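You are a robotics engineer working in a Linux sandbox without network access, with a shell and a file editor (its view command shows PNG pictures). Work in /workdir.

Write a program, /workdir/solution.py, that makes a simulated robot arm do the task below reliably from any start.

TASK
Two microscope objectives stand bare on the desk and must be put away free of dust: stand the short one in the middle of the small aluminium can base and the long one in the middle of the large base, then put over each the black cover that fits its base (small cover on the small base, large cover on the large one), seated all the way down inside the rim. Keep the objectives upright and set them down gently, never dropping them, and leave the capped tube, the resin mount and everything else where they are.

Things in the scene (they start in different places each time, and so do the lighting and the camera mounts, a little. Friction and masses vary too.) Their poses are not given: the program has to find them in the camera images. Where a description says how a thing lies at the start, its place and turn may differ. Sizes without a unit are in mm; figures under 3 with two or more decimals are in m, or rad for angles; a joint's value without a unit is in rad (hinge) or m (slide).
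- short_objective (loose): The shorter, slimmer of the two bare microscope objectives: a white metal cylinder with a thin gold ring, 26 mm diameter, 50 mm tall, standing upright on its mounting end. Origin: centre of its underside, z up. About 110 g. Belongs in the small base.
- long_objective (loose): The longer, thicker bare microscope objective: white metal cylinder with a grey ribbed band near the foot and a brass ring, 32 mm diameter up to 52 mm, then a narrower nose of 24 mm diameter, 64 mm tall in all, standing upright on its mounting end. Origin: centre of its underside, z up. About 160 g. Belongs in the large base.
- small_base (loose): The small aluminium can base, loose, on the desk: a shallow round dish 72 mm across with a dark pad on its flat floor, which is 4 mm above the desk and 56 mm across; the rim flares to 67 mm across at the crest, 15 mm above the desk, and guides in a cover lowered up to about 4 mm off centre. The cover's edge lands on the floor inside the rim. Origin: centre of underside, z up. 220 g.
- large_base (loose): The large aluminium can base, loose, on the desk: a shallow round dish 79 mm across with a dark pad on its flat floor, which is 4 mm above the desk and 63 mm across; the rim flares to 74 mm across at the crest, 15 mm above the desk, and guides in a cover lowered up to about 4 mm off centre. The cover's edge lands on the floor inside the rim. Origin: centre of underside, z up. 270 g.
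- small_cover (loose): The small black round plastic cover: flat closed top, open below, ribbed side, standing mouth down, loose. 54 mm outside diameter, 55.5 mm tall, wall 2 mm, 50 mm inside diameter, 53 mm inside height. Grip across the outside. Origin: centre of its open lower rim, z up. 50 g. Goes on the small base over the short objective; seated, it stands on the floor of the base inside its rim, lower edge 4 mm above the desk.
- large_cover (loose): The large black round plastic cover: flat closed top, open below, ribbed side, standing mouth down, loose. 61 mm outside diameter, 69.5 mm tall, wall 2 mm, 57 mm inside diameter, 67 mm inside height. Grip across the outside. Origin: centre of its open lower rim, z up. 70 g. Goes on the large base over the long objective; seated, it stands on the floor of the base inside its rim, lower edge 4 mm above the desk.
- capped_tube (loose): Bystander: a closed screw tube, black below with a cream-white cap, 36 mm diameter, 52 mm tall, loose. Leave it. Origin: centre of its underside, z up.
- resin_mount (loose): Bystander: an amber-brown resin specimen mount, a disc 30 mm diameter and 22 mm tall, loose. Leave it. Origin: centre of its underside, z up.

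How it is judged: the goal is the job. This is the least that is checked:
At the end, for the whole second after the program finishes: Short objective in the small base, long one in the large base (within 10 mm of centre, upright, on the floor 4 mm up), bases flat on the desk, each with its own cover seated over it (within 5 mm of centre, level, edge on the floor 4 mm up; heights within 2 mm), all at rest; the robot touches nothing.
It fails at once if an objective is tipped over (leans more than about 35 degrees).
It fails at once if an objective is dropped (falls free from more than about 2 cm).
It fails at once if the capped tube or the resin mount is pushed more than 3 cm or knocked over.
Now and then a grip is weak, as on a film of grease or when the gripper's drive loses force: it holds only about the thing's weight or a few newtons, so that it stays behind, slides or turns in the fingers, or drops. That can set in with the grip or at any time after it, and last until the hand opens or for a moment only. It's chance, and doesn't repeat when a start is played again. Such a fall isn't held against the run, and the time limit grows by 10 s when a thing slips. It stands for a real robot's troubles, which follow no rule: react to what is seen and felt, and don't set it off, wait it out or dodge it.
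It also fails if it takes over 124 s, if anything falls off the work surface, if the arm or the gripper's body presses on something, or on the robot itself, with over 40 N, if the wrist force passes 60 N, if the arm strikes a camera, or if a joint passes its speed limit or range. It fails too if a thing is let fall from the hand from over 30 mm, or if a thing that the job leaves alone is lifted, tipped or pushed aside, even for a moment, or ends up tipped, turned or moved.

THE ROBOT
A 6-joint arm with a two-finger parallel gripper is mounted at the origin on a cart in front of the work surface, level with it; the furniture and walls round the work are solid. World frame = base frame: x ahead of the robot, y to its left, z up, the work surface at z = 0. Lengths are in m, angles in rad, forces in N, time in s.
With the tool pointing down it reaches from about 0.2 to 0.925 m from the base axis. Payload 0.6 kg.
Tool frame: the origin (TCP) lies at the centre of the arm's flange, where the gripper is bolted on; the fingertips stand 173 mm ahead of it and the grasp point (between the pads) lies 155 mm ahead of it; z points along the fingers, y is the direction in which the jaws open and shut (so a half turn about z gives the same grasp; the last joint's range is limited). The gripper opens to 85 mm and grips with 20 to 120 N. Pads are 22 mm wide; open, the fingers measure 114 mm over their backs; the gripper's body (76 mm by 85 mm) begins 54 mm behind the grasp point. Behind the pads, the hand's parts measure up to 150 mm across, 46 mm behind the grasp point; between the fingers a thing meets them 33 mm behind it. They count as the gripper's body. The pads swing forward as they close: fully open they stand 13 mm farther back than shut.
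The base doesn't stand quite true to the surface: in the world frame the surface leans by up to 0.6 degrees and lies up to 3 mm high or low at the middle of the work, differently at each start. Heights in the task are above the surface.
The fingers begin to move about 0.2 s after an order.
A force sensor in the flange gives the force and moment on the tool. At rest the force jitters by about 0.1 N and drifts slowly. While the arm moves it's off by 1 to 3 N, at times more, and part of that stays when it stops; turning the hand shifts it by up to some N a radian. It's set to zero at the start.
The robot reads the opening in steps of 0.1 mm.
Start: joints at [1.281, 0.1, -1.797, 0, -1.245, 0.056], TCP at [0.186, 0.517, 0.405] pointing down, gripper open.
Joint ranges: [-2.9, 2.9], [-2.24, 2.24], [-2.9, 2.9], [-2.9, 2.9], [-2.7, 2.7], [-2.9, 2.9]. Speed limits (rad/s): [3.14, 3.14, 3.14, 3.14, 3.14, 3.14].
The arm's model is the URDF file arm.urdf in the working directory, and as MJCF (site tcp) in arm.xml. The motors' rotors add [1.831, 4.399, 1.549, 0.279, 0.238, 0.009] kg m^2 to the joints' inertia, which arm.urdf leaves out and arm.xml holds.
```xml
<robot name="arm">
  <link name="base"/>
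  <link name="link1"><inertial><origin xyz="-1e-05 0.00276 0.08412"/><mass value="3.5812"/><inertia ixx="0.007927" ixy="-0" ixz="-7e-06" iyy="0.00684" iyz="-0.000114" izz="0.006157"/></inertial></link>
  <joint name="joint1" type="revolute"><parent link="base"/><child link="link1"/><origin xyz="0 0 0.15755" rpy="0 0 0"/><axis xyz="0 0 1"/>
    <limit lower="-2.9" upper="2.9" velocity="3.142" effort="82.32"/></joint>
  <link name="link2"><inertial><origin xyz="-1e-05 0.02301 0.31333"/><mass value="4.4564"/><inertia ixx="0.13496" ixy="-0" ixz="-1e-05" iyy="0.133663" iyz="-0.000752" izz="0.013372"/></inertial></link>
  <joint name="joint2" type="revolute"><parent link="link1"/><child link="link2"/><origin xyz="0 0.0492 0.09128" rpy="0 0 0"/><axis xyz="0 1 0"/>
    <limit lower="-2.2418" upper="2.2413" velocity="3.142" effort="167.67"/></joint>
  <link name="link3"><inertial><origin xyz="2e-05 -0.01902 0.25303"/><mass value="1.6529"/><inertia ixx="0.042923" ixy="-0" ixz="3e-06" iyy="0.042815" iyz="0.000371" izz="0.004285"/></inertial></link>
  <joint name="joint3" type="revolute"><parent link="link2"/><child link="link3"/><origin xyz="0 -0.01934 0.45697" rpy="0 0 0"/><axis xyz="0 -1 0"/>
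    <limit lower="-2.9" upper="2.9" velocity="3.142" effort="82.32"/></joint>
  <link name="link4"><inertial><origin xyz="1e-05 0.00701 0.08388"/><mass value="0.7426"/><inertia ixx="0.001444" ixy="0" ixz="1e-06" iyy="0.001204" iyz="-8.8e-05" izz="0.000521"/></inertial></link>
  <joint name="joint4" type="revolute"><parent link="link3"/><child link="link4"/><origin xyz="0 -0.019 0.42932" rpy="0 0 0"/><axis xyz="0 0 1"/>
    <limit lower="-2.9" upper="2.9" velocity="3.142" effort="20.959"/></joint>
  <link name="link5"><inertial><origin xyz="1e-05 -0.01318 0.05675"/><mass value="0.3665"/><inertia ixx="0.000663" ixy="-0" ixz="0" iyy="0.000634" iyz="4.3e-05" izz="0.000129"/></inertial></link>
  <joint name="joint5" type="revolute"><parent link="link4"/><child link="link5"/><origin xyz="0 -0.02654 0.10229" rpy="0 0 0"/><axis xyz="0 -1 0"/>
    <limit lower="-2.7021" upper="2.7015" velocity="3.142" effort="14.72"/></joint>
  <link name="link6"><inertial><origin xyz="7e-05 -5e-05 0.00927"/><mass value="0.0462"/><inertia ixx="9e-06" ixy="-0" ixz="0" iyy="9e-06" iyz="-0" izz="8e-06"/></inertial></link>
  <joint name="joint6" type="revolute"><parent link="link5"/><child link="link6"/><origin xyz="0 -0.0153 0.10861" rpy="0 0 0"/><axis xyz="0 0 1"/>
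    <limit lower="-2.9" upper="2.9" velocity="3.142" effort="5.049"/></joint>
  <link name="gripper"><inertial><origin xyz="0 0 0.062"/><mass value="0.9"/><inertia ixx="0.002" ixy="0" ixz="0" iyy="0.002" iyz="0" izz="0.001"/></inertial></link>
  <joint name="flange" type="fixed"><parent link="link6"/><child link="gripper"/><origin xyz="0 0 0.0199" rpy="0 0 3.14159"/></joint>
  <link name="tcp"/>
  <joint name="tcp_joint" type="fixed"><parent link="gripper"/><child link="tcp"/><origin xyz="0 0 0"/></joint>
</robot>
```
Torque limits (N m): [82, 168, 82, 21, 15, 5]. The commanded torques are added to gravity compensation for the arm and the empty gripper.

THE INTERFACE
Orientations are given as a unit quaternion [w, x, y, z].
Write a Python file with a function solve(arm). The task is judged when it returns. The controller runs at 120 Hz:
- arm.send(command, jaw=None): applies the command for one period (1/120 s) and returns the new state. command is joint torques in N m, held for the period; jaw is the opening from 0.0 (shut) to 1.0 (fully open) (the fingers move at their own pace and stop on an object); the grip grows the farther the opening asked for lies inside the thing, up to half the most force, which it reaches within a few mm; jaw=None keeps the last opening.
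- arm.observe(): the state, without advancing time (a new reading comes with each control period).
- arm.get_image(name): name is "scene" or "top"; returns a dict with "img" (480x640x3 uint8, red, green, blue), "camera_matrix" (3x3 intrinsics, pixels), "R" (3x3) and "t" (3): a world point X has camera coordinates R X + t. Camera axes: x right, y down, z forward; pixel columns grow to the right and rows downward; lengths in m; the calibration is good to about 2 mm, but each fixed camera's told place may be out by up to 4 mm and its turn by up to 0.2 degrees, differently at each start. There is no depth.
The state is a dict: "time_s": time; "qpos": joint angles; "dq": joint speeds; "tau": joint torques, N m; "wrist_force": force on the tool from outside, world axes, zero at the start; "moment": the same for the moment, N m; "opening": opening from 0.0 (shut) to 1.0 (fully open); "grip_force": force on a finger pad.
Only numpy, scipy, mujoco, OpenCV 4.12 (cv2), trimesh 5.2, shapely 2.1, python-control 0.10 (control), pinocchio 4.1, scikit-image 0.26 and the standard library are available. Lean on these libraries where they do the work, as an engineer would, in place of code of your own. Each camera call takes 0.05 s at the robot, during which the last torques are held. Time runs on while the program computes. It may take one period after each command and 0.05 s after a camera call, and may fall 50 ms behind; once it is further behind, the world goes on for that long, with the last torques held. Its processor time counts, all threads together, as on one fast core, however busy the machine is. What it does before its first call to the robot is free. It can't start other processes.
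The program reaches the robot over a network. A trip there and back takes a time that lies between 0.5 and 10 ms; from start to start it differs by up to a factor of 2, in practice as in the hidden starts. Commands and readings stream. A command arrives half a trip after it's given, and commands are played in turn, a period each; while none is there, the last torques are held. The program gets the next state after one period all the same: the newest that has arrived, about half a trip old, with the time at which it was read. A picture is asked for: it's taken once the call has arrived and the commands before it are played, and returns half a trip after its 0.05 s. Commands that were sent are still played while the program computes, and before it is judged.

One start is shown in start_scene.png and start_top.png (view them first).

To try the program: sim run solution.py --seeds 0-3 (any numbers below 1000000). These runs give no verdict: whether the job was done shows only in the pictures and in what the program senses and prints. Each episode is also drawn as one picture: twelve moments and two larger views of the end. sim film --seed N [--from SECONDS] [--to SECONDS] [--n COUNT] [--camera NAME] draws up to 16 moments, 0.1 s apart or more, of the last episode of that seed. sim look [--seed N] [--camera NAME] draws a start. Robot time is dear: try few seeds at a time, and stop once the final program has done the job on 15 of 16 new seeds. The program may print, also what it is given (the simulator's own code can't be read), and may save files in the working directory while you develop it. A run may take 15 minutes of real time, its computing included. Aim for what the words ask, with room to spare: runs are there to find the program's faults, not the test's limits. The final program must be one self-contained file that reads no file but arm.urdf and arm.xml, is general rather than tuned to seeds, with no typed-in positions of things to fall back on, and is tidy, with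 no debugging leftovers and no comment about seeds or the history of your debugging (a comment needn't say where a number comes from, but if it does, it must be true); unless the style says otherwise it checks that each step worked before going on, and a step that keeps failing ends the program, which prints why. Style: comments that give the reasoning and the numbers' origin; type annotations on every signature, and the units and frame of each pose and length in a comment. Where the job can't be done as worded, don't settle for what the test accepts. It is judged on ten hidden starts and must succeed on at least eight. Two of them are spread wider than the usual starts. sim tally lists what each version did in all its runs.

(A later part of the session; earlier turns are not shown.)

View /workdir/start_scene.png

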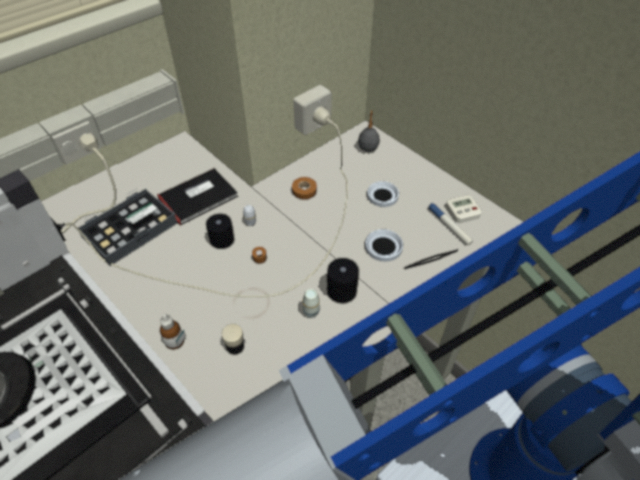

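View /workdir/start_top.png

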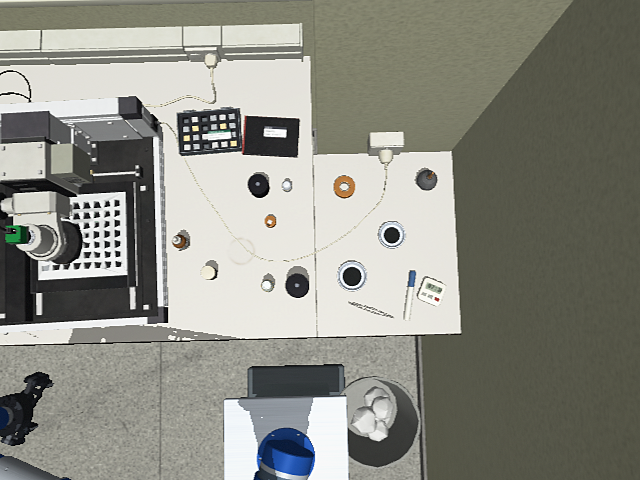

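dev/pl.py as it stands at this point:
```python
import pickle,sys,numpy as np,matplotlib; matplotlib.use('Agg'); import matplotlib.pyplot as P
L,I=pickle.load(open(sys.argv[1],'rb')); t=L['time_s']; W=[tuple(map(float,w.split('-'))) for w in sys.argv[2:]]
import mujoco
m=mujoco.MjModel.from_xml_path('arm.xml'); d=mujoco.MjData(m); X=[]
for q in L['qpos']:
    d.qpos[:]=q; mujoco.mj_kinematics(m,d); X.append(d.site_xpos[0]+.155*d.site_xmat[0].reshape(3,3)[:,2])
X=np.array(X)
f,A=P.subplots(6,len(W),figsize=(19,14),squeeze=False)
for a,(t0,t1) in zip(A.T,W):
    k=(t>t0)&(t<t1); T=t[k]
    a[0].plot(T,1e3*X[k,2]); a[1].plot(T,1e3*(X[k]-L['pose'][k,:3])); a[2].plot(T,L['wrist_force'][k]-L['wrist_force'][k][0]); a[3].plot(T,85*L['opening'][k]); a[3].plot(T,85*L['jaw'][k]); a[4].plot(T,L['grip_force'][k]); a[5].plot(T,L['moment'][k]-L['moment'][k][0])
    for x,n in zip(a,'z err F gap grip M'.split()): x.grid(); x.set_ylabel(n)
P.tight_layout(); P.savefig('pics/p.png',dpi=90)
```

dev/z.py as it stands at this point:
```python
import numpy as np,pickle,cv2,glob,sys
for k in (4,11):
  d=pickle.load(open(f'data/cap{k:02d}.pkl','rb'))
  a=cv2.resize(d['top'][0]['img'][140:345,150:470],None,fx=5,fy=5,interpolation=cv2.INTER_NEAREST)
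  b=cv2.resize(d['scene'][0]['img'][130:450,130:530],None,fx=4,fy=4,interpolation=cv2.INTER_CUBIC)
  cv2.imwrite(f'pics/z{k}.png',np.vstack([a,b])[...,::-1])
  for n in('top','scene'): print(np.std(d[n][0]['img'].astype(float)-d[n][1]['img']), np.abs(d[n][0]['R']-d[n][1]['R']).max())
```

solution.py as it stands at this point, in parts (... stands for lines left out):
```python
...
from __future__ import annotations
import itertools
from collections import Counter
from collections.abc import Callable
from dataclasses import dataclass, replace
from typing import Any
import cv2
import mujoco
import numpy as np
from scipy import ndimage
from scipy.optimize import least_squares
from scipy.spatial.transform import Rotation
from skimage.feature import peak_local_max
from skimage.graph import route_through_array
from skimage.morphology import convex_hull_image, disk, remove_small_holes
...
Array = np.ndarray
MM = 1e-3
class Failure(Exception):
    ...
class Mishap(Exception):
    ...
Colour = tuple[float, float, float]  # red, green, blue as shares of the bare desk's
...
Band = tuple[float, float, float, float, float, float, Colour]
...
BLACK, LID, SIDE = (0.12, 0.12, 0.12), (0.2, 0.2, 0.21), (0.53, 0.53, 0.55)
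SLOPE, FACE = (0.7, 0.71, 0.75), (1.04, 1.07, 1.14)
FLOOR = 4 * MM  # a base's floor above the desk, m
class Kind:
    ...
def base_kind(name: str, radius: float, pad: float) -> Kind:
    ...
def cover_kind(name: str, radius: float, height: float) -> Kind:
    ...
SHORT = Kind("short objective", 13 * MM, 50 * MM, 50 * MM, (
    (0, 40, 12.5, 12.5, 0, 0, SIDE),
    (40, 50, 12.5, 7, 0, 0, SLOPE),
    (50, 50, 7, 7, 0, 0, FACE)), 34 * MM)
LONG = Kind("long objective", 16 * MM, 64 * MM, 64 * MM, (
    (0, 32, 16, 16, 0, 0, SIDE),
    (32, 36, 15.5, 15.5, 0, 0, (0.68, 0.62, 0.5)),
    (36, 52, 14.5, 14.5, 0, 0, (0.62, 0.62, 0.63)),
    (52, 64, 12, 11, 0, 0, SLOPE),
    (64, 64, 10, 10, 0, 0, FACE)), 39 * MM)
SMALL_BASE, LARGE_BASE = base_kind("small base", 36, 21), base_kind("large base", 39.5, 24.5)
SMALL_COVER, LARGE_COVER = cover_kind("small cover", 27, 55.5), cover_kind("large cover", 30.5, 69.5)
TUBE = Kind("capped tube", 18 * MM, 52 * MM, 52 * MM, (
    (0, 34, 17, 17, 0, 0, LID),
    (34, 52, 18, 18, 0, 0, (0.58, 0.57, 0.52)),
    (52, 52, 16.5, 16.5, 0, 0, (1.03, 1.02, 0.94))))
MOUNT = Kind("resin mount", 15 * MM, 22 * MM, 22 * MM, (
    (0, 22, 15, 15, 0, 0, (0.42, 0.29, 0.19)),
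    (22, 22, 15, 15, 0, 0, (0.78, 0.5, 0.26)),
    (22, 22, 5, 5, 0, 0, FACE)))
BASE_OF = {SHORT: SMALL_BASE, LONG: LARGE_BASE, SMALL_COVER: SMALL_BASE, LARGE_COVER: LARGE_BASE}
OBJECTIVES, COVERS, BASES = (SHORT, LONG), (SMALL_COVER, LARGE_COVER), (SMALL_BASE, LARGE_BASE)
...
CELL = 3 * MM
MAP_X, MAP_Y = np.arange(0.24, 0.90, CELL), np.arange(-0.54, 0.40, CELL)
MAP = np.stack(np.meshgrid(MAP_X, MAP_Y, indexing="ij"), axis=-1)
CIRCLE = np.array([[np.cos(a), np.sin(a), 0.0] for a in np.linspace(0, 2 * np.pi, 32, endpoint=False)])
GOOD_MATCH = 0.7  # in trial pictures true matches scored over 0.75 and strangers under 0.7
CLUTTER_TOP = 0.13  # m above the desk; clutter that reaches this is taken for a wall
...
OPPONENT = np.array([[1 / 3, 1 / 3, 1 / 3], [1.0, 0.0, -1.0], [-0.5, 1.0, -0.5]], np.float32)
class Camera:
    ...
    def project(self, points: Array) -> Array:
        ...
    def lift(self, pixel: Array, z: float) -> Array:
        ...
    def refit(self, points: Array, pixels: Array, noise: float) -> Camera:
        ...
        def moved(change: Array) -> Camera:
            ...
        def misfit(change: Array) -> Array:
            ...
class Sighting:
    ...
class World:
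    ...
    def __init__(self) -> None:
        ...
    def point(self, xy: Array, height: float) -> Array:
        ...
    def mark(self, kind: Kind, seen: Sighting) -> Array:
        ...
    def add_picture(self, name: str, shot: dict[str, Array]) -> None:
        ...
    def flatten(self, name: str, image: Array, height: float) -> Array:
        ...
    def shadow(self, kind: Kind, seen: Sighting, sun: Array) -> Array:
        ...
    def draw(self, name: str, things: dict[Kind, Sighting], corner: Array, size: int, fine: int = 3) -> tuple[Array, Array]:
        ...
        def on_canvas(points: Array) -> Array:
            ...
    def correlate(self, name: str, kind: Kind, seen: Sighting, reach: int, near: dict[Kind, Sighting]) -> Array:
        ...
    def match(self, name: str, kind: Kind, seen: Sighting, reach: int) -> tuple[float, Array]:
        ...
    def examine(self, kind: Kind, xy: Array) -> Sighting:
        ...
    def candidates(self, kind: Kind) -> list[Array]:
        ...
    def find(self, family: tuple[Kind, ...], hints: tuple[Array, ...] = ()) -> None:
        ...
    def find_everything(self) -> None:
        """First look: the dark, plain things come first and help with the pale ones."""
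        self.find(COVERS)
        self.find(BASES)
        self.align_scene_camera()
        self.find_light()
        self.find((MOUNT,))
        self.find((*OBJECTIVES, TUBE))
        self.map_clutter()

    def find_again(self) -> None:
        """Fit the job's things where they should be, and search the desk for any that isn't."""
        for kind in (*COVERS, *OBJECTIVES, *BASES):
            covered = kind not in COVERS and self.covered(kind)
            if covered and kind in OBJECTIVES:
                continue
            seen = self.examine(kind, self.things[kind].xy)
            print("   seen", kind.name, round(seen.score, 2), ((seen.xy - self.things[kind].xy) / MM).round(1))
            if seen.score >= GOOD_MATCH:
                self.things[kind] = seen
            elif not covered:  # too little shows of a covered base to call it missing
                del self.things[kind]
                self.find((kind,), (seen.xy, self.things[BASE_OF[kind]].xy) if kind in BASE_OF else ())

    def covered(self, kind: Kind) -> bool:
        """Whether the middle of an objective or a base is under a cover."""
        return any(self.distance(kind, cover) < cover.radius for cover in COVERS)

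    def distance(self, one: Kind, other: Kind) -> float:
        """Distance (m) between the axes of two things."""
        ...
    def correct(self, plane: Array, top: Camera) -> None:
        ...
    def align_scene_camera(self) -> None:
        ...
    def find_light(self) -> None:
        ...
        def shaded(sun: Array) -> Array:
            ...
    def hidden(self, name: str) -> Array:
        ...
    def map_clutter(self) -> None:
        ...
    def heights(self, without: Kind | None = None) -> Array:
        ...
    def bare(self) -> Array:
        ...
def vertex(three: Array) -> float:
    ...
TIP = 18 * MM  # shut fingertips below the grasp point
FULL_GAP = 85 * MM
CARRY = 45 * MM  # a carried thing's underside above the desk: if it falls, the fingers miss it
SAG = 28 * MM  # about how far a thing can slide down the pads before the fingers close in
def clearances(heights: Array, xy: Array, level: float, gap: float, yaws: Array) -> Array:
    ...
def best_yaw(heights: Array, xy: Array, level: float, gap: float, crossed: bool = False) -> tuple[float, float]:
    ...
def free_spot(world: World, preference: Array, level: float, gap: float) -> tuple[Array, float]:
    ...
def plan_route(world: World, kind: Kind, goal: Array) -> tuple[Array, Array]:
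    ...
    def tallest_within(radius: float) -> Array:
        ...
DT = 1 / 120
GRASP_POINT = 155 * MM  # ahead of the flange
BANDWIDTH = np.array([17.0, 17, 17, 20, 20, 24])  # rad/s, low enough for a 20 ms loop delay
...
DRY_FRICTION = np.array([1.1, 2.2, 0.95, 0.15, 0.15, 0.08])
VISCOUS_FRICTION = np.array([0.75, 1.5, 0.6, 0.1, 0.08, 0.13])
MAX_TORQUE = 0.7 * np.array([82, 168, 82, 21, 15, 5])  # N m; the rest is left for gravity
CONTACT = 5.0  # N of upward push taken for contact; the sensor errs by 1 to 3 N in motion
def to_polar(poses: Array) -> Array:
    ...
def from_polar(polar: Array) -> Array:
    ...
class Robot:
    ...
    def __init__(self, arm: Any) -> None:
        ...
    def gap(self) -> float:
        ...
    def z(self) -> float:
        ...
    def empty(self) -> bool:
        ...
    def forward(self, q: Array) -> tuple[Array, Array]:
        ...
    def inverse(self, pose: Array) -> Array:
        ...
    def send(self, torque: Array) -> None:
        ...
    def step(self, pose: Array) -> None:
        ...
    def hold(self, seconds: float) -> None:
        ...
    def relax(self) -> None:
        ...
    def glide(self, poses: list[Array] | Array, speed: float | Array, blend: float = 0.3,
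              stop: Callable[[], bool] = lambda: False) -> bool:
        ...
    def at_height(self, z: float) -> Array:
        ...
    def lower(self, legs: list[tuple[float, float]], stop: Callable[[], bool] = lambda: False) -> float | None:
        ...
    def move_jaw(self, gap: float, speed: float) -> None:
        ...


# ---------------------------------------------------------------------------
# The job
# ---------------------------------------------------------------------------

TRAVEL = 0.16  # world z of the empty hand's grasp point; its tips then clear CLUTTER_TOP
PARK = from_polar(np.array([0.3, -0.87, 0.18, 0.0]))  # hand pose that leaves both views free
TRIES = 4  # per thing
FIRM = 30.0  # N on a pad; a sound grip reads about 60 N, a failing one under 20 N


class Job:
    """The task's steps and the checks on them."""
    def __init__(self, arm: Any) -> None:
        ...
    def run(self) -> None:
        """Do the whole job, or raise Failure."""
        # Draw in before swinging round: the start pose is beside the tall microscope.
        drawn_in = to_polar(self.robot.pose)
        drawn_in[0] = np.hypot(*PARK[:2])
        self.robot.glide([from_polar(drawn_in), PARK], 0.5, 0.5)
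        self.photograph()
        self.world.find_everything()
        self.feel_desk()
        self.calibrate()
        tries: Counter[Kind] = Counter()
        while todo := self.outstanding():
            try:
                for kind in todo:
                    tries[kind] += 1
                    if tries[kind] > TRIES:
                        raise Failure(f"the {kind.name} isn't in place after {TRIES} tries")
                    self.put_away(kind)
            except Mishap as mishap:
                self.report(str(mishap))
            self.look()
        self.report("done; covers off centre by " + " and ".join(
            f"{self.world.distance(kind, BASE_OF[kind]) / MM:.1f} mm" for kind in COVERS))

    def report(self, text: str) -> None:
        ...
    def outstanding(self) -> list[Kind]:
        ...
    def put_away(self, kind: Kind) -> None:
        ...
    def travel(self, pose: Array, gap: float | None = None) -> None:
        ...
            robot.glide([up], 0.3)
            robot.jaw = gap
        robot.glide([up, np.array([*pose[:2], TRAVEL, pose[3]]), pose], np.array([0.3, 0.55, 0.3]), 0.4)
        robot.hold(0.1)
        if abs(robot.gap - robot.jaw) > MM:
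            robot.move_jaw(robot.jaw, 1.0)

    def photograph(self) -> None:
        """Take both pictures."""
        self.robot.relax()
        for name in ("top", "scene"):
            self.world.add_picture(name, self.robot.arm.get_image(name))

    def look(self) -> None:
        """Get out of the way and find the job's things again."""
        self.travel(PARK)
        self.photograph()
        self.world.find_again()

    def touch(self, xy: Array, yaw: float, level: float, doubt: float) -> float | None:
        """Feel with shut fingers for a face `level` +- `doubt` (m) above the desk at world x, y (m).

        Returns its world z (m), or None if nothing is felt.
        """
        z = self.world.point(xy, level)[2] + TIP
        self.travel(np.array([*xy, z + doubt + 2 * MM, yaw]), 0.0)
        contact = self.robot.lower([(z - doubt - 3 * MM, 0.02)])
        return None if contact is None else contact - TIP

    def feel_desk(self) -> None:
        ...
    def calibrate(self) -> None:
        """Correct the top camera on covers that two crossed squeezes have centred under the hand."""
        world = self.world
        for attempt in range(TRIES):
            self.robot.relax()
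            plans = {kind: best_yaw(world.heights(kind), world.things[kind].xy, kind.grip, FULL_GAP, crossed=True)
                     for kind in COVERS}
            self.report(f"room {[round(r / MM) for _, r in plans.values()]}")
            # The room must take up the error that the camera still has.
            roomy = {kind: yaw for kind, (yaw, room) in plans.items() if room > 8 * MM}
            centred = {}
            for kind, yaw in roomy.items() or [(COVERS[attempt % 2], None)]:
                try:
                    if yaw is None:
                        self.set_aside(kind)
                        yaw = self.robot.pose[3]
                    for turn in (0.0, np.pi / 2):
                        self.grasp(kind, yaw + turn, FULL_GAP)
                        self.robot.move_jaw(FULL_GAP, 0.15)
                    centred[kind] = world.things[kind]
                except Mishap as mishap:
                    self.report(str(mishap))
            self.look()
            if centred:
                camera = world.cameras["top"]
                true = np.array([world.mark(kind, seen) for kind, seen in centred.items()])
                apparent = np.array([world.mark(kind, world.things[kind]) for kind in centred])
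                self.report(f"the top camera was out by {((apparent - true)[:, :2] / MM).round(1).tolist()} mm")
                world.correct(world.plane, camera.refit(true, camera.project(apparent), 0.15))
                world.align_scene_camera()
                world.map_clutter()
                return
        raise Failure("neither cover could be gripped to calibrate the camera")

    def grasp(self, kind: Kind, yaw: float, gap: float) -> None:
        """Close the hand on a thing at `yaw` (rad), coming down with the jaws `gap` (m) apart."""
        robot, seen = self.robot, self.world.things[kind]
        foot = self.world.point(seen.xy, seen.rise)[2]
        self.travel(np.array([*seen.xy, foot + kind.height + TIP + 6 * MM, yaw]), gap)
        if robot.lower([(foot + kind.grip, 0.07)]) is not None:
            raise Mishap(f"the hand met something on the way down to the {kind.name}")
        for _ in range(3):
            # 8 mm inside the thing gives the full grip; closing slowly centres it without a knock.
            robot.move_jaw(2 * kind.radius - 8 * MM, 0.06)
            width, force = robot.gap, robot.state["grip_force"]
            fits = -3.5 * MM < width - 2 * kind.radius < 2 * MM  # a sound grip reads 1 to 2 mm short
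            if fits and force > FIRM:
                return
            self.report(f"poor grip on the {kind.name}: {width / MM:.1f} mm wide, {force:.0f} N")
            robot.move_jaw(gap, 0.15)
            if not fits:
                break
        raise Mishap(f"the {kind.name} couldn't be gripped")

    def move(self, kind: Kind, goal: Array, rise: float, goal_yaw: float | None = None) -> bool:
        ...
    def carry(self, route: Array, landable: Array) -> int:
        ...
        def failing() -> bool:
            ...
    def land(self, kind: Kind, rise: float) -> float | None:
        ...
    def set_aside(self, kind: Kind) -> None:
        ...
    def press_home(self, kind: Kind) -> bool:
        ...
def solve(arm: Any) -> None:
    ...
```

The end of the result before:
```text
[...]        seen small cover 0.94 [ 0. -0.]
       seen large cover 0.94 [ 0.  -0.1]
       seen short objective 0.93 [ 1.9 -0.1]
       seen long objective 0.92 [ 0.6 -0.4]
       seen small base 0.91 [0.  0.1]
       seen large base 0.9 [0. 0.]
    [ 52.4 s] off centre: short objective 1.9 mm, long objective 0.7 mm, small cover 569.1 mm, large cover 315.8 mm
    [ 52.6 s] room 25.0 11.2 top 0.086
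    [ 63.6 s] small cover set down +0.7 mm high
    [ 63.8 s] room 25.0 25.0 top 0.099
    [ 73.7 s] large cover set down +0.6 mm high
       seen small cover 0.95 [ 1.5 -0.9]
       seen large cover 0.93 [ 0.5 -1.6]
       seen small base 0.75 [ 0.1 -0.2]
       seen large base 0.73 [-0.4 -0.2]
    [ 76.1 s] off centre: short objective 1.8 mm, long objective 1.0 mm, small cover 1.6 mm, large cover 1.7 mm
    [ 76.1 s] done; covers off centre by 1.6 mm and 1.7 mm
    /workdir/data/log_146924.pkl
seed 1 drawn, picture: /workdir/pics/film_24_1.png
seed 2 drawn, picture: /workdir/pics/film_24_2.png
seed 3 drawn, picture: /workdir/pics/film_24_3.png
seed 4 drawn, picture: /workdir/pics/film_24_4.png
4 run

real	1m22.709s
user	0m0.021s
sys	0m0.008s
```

```bash
cd /workdir; python dev/pl.py data/log_146872.pkl 27-35 46.5-50; cp pics/p.png pics/p2.png; python dev/pl.py data/log_146962.pkl 65.5-68 76-79
cat > dev/end.py <<'E'
import pickle,sys,numpy as np,cv2
rows=[]
for f in sys.argv[1:]:
    L,I=pickle.load(open(f,'rb'))
    rows.append(np.hstack([cv2.resize(I[-2][1]['img'][140:340,150:480],None,fx=3,fy=3,interpolation=cv2.INTER_CUBIC),cv2.resize(I[-1][1]['img'][130:430,100:520],None,fx=2,fy=2,interpolation=cv2.INTER_CUBIC)]))
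cv2.imwrite('pics/m.png',np.vstack(rows)[...,::-1])
E
python dev/end.py data/log_146901.pkl data/log_146962.pkl
```

View /workdir/pics/p2.png

View /workdir/pics/m.png

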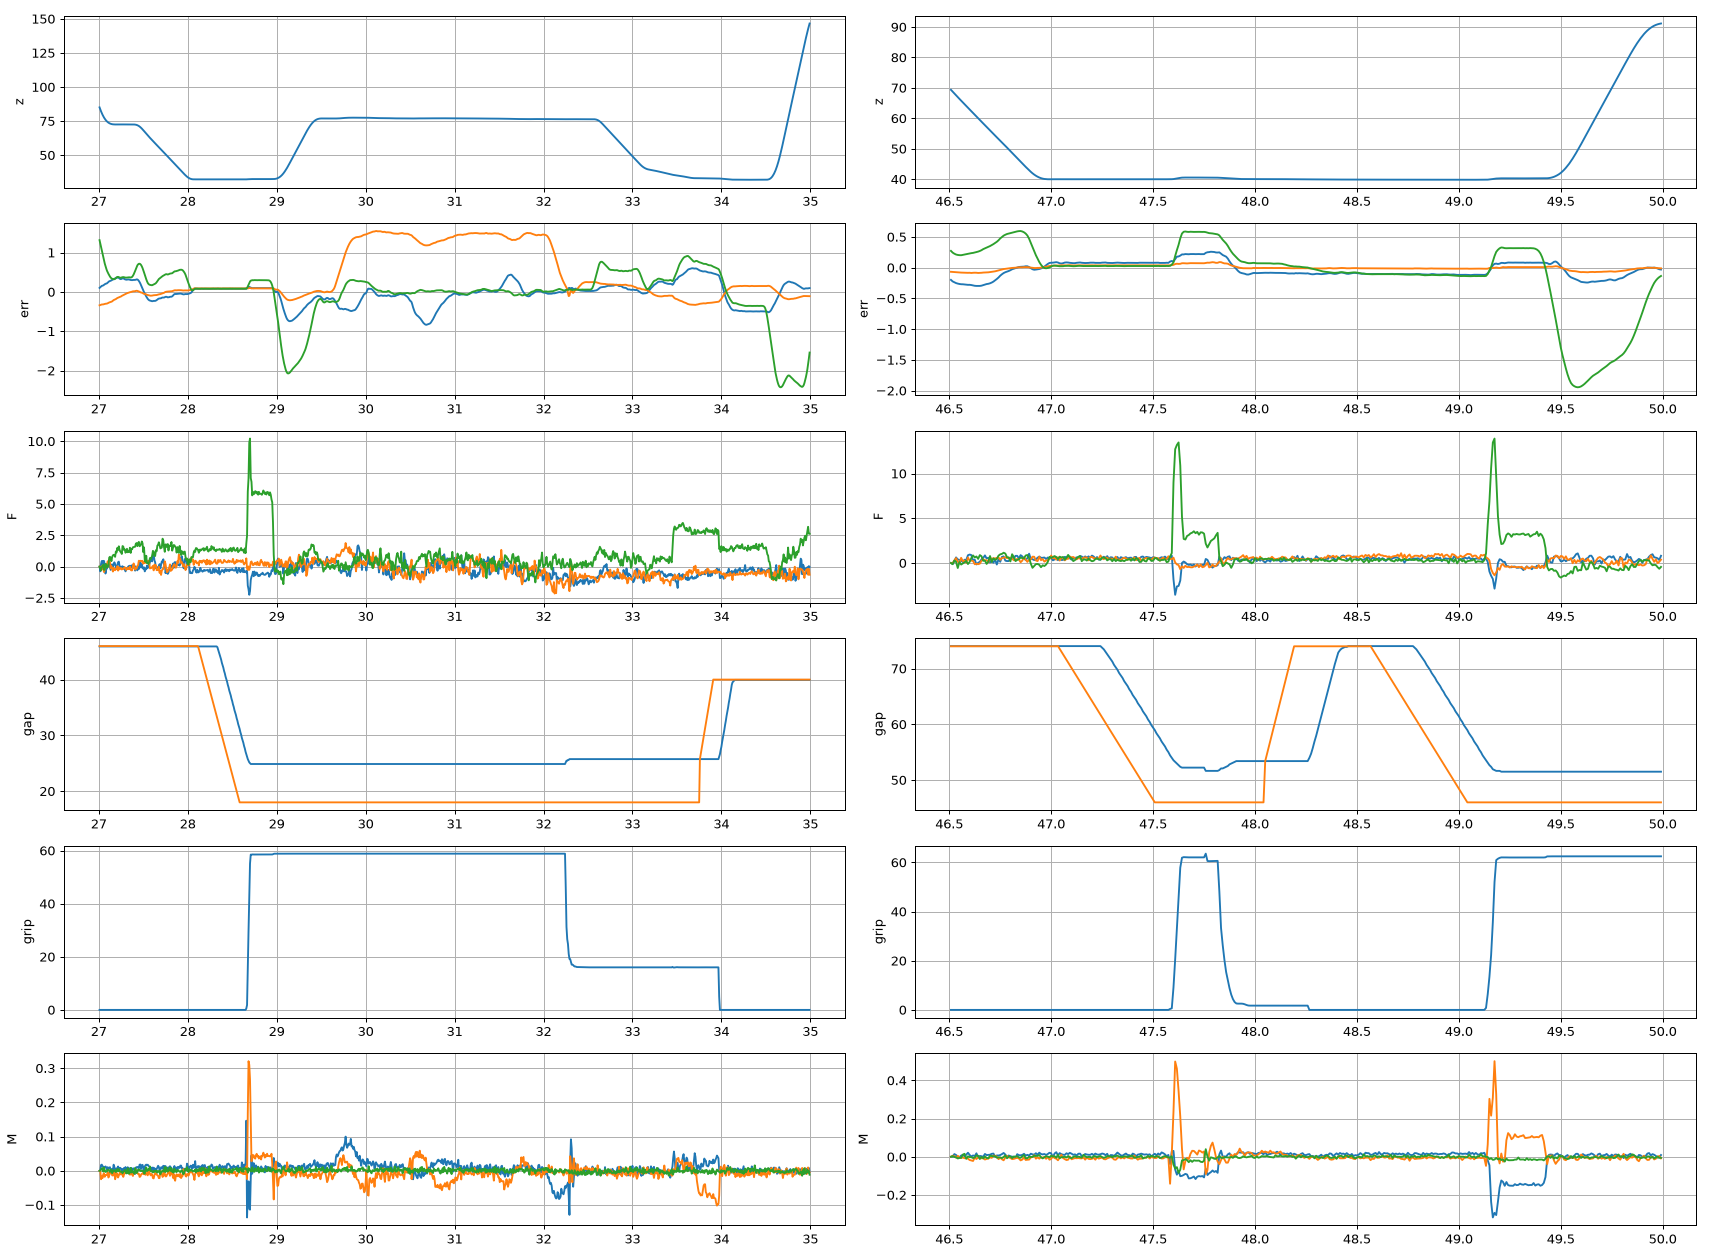

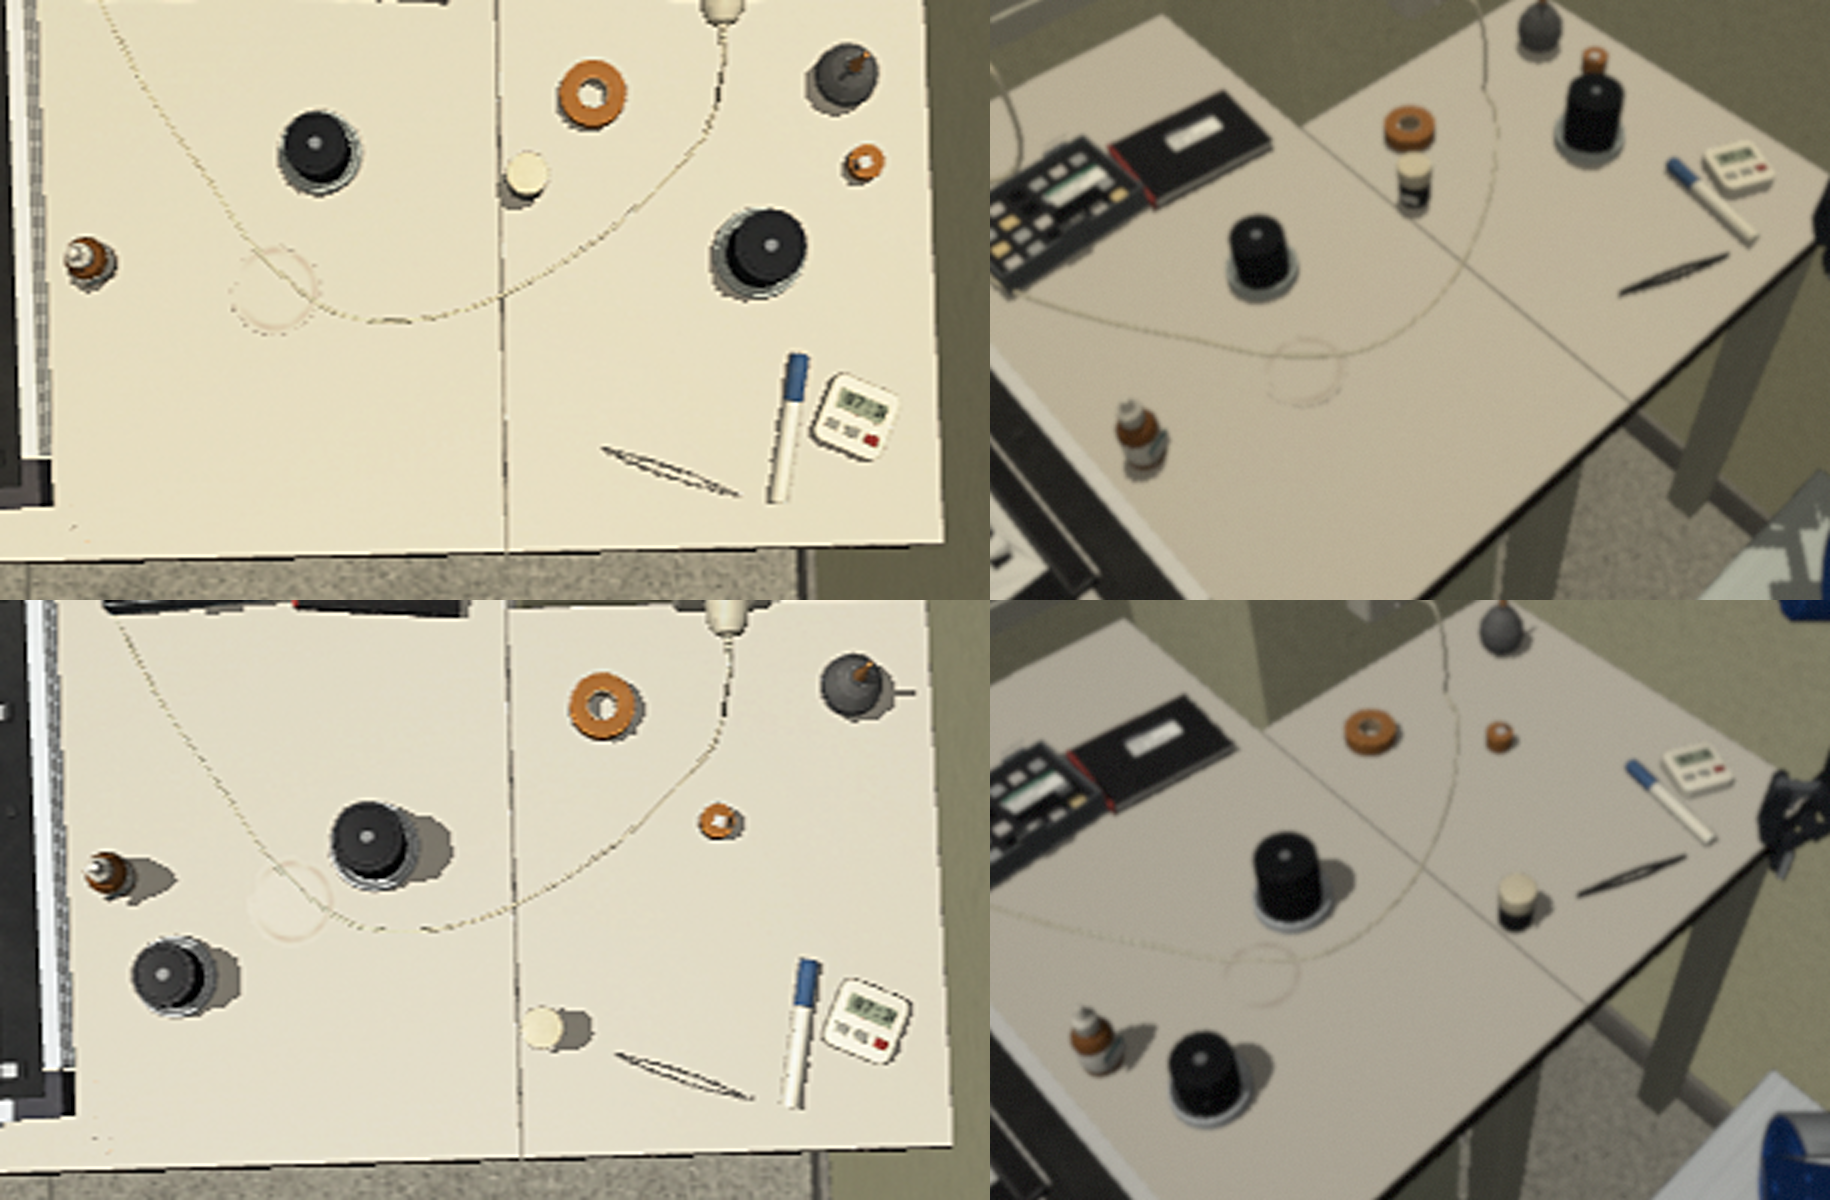

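```bash
cd /workdir; python - <<'E'
s=open('solution.py').read()
def rep(a,b):
    global s
    assert s.count(a)>=1,a
    s=s.replace(a,b)
def between(a,b,new):
    global s
    i=s.index(a); j=s.index(b,i) if b else len(s); s=s[:i]+new+s[j:]
between("    def find_again(","    def covered(",'''    def find_again(self) -> None:
        """Fit the job's things where they should be, and search the desk for any that isn't."""
        for kind in (*COVERS, *OBJECTIVES, *BASES):
            if kind not in COVERS and self.covered(kind):
                continue  # even of a base too little shows to place it
            seen = self.examine(kind, self.things[kind].xy)
            print("   seen", kind.name, round(seen.score, 2), ((seen.xy - self.things[kind].xy) / MM).round(1))
            if seen.score >= GOOD_MATCH:
                self.things[kind] = seen
            else:
                self.find((kind,), (seen.xy, self.things[BASE_OF[kind]].xy) if kind in BASE_OF else ())

''')
rep('''        self.find(COVERS)
''','''        self.things.clear()
        self.find(COVERS)
''')
between("    def photograph(","    def touch(",'''    def look(self, find: Callable[[], None]) -> None:
        """Get out of the way, take both pictures and run `find` on them."""
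        self.travel(PARK)
        self.photograph()
        try:
            find()
        except Failure as failure:
            # The arm's own shadow may lie across the thing; from the other side it falls elsewhere.
            self.report(f"{failure}; looking from the other side")
            self.travel(OTHER_PARK)
            self.photograph()
            self.travel(PARK)
            self.robot.relax()
            find()

    def photograph(self) -> None:
        """Take both pictures."""
        self.robot.relax()
        for name in ("top", "scene"):
            self.world.add_picture(name, self.robot.arm.get_image(name))

''')
between("        drawn_in = to_polar","        self.feel_desk()",'''        self.robot.glide([OTHER_PARK, PARK], 0.5, 0.5)
        self.look(self.world.find_everything)
''')
rep("            self.look()\n        self.report(\"done","            self.look(self.world.find_again)\n        self.report(\"done")
rep("self.look()","self.look(world.find_again)")
between("PARK = from_polar","TRIES =",'''# Hand poses, right and left of the base, from which the arm leaves both cameras' views free.
PARK, OTHER_PARK = from_polar(np.array([[0.3, -0.87, 0.18, 0.0], [0.3, 1.22, 0.2, 0.0]]))
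''')
rep('''        self.travel(PARK)
        self.photograph()
        try''','''        if not np.allclose(self.robot.pose, PARK):
            self.travel(PARK)
        self.photograph()
        try''')
rep("            self.travel(OTHER_PARK)\n","            self.robot.glide([OTHER_PARK], 0.5, 0.5)\n")
rep("            self.travel(PARK)\n            self.robot.relax()","            self.robot.glide([PARK], 0.5, 0.5)\n            self.robot.relax()")
rep("-3.5 * MM < width","-4 * MM < width"); rep("reads 1 to 2 mm short","reads 1 to 2.5 mm short")
open('solution.py','w').write(s)
E
cat > dev/stress.py <<'E'
import sys,pickle,glob,io,contextlib; sys.path.insert(0,'.')
from solution import *
from multiprocessing import Pool
def base(k):
    d=pickle.load(open(f'data/cap{k:02d}.pkl','rb')); w=World()
    for n in('top','scene'): w.add_picture(n,d[n][0])
    w.find_everything(); return d,w
def paint(w,name,things,erase=False):
    col,own=w.draw(name,things,np.zeros(2),640,fine=2); col=col[:480]; own=own[:480]
    if erase: m=ndimage.binary_dilation((own>=0)|(col[...,0]<.99),iterations=3); w.pictures[name][m]=(1,0,0); return
    m=(own>=0).astype('f')
    if name=='scene': col=cv2.GaussianBlur(col,(0,0),1.2)
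    m=cv2.dilate(m,np.ones((3,3)))[...,None] if name=='scene' else m[...,None]
    w.pictures[name]=(w.pictures[name]*(1-m)+col*m).astype('f')
def redo(d,w,truth):
    v=World()
    for n in('top','scene'): v.add_picture(n,d[n][0])
    v.pictures=w.pictures
    try: v.find_everything()
    except Failure as f: return 'FAIL '+str(f)[4:20]
    e={K:np.linalg.norm(v.things[K].xy-truth[K].xy)*1e3 for K in truth}; K=max(e,key=e.get)
    return '%s %.1f min %.2f'%(K.name,e[K],min(v.things[K].score for K in BASE_OF))
def job(k):
    d,w=base(k); P={n:p.copy() for n,p in w.pictures.items()}; T=dict(w.things); out=[k]
    # absent
    out.append('absent %s'%[round(w.examine(K,T[B].xy).score,2) for K,B in BASE_OF.items()])
    # occlusion
    K=(SHORT,LONG,SMALL_BASE,SHORT)[k%4]; c=w.cameras['scene']; e=(-c.R.T@c.t)[:2]-T[K].xy; xy=T[K].xy+e/np.linalg.norm(e)*(K.radius+.0305+.022)
    if all(np.linalg.norm(xy-s.xy)>q.radius+.035 for q,s in T.items() if q is not LARGE_COVER):
        t=dict(T); t[LARGE_COVER]=Sighting(xy)
        for n in P: paint(w,n,{LARGE_COVER:T[LARGE_COVER]},True); paint(w,n,{LARGE_COVER:t[LARGE_COVER]})
        out.append('OCC '+redo(d,w,t))
    # shadow band whose edge crosses a thing
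    K=(SHORT,LONG,SMALL_BASE,SMALL_COVER)[k%4]; w.pictures={}
    for n,p in P.items():
        q=np.array([[0,-.3],[.09,-.3],[.09,.1],[0,.1]])@np.array([[.7,-.7],[.7,.7]])+T[K].xy+[0.005,0]
        m=np.zeros((480,640),'u1'); cv2.fillPoly(m,[w.cameras[n].project(w.point(q,.02)).astype('i')],1); w.pictures[n]=(p*(1-.4*m[...,None])).astype('f')
    out.append('SHADE '+redo(d,w,T)); return out
if __name__=='__main__':
    for o in Pool(4).map(job,range(16)): print(*o,sep=' | ')
E
OMP_NUM_THREADS=1 OPENBLAS_NUM_THREADS=1 python dev/stress.py
```

```text
0 | absent [0.61, 0.55, 0.31, 0.41] | OCC short objective 3.5 min 0.75 | SHADE FAIL short objective 
1 | absent [0.62, 0.59, 0.46, 0.36] | OCC short objective 1.9 min 0.81 | SHADE FAIL long objective i
2 | absent [0.64, 0.55, 0.47, 0.45] | OCC FAIL short objective  | SHADE FAIL short objective 
3 | absent [0.56, 0.5, 0.44, 0.48] | OCC large cover 0.3 min 0.85 | SHADE FAIL short objective 
4 | absent [0.63, 0.6, 0.46, 0.44] | OCC large cover 0.4 min 0.80 | SHADE short objective 355.9 min 0.72
5 | absent [0.59, 0.55, 0.44, 0.39] | OCC capped tube 0.8 min 0.87 | SHADE long objective 0.2 min 0.71
6 | absent [0.61, 0.58, 0.44, 0.44] | OCC short objective 0.5 min 0.84 | SHADE small base 0.3 min 0.89
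7 | absent [0.64, 0.54, 0.48, 0.46] | SHADE long objective 2.5 min 0.81
8 | absent [0.53, 0.5, 0.46, 0.46] | OCC large cover 0.5 min 0.82 | SHADE FAIL short objective 
9 | absent [0.56, 0.57, 0.49, 0.45] | OCC short objective 0.8 min 0.87 | SHADE long objective 187.8 min 0.70
10 | absent [0.56, 0.54, 0.44, 0.42] | OCC large cover 0.6 min 0.79 | SHADE small base 0.3 min 0.78
11 | absent [0.58, 0.61, 0.36, 0.43] | OCC short objective 1.4 min 0.73 | SHADE FAIL short objective 
12 | absent [0.61, 0.51, 0.44, 0.48] | OCC large cover 0.4 min 0.87 | SHADE FAIL short objective 
13 | absent [0.6, 0.54, 0.45, 0.43] | SHADE FAIL long objective i
14 | absent [0.56, 0.6, 0.45, 0.41] | OCC FAIL short objective  | SHADE FAIL short objective 
15 | absent [0.51, 0.51, 0.48, 0.47] | OCC short objective 0.9 min 0.81 | SHADE long objective 1.0 min 0.82
```

```bash
cd /workdir; cat > dev/s2.py <<'E'
import sys; sys.path.insert(0,'dev')
from stress import *
import solution
solution.GOOD_MATCH=0.3
for k in (2,14,0,11):
    d,w=base(k); T=dict(w.things); K=SHORT if k!=14 and k!=2 else SMALL_BASE
    K=(SHORT,LONG,SMALL_BASE,SHORT)[k%4]
    c=w.cameras['scene']; e=(-c.R.T@c.t)[:2]-T[K].xy; xy=T[K].xy+e/np.linalg.norm(e)*(K.radius+.0305+.022)
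    t=dict(T); t[LARGE_COVER]=Sighting(xy)
    for n in w.pictures: paint(w,n,{LARGE_COVER:T[LARGE_COVER]},True); paint(w,n,{LARGE_COVER:t[LARGE_COVER]})
    print(k,K.name,redo(d,w,t)); w.things=t
    print([round(w.match(n,SHORT,T[SHORT],2)[0],2) for n in('top','scene')])
E
OMP_NUM_THREADS=1 python dev/s2.py
```

```text
2 small base short objective 566.4 min 0.68
[0.86, 0.81]
14 small base short objective 1.1 min 0.66
[0.85, 0.83]
0 short objective short objective 3.5 min 0.75
[0.89, 0.79]
11 short objective short objective 1.4 min 0.73
[0.81, 0.8]
```

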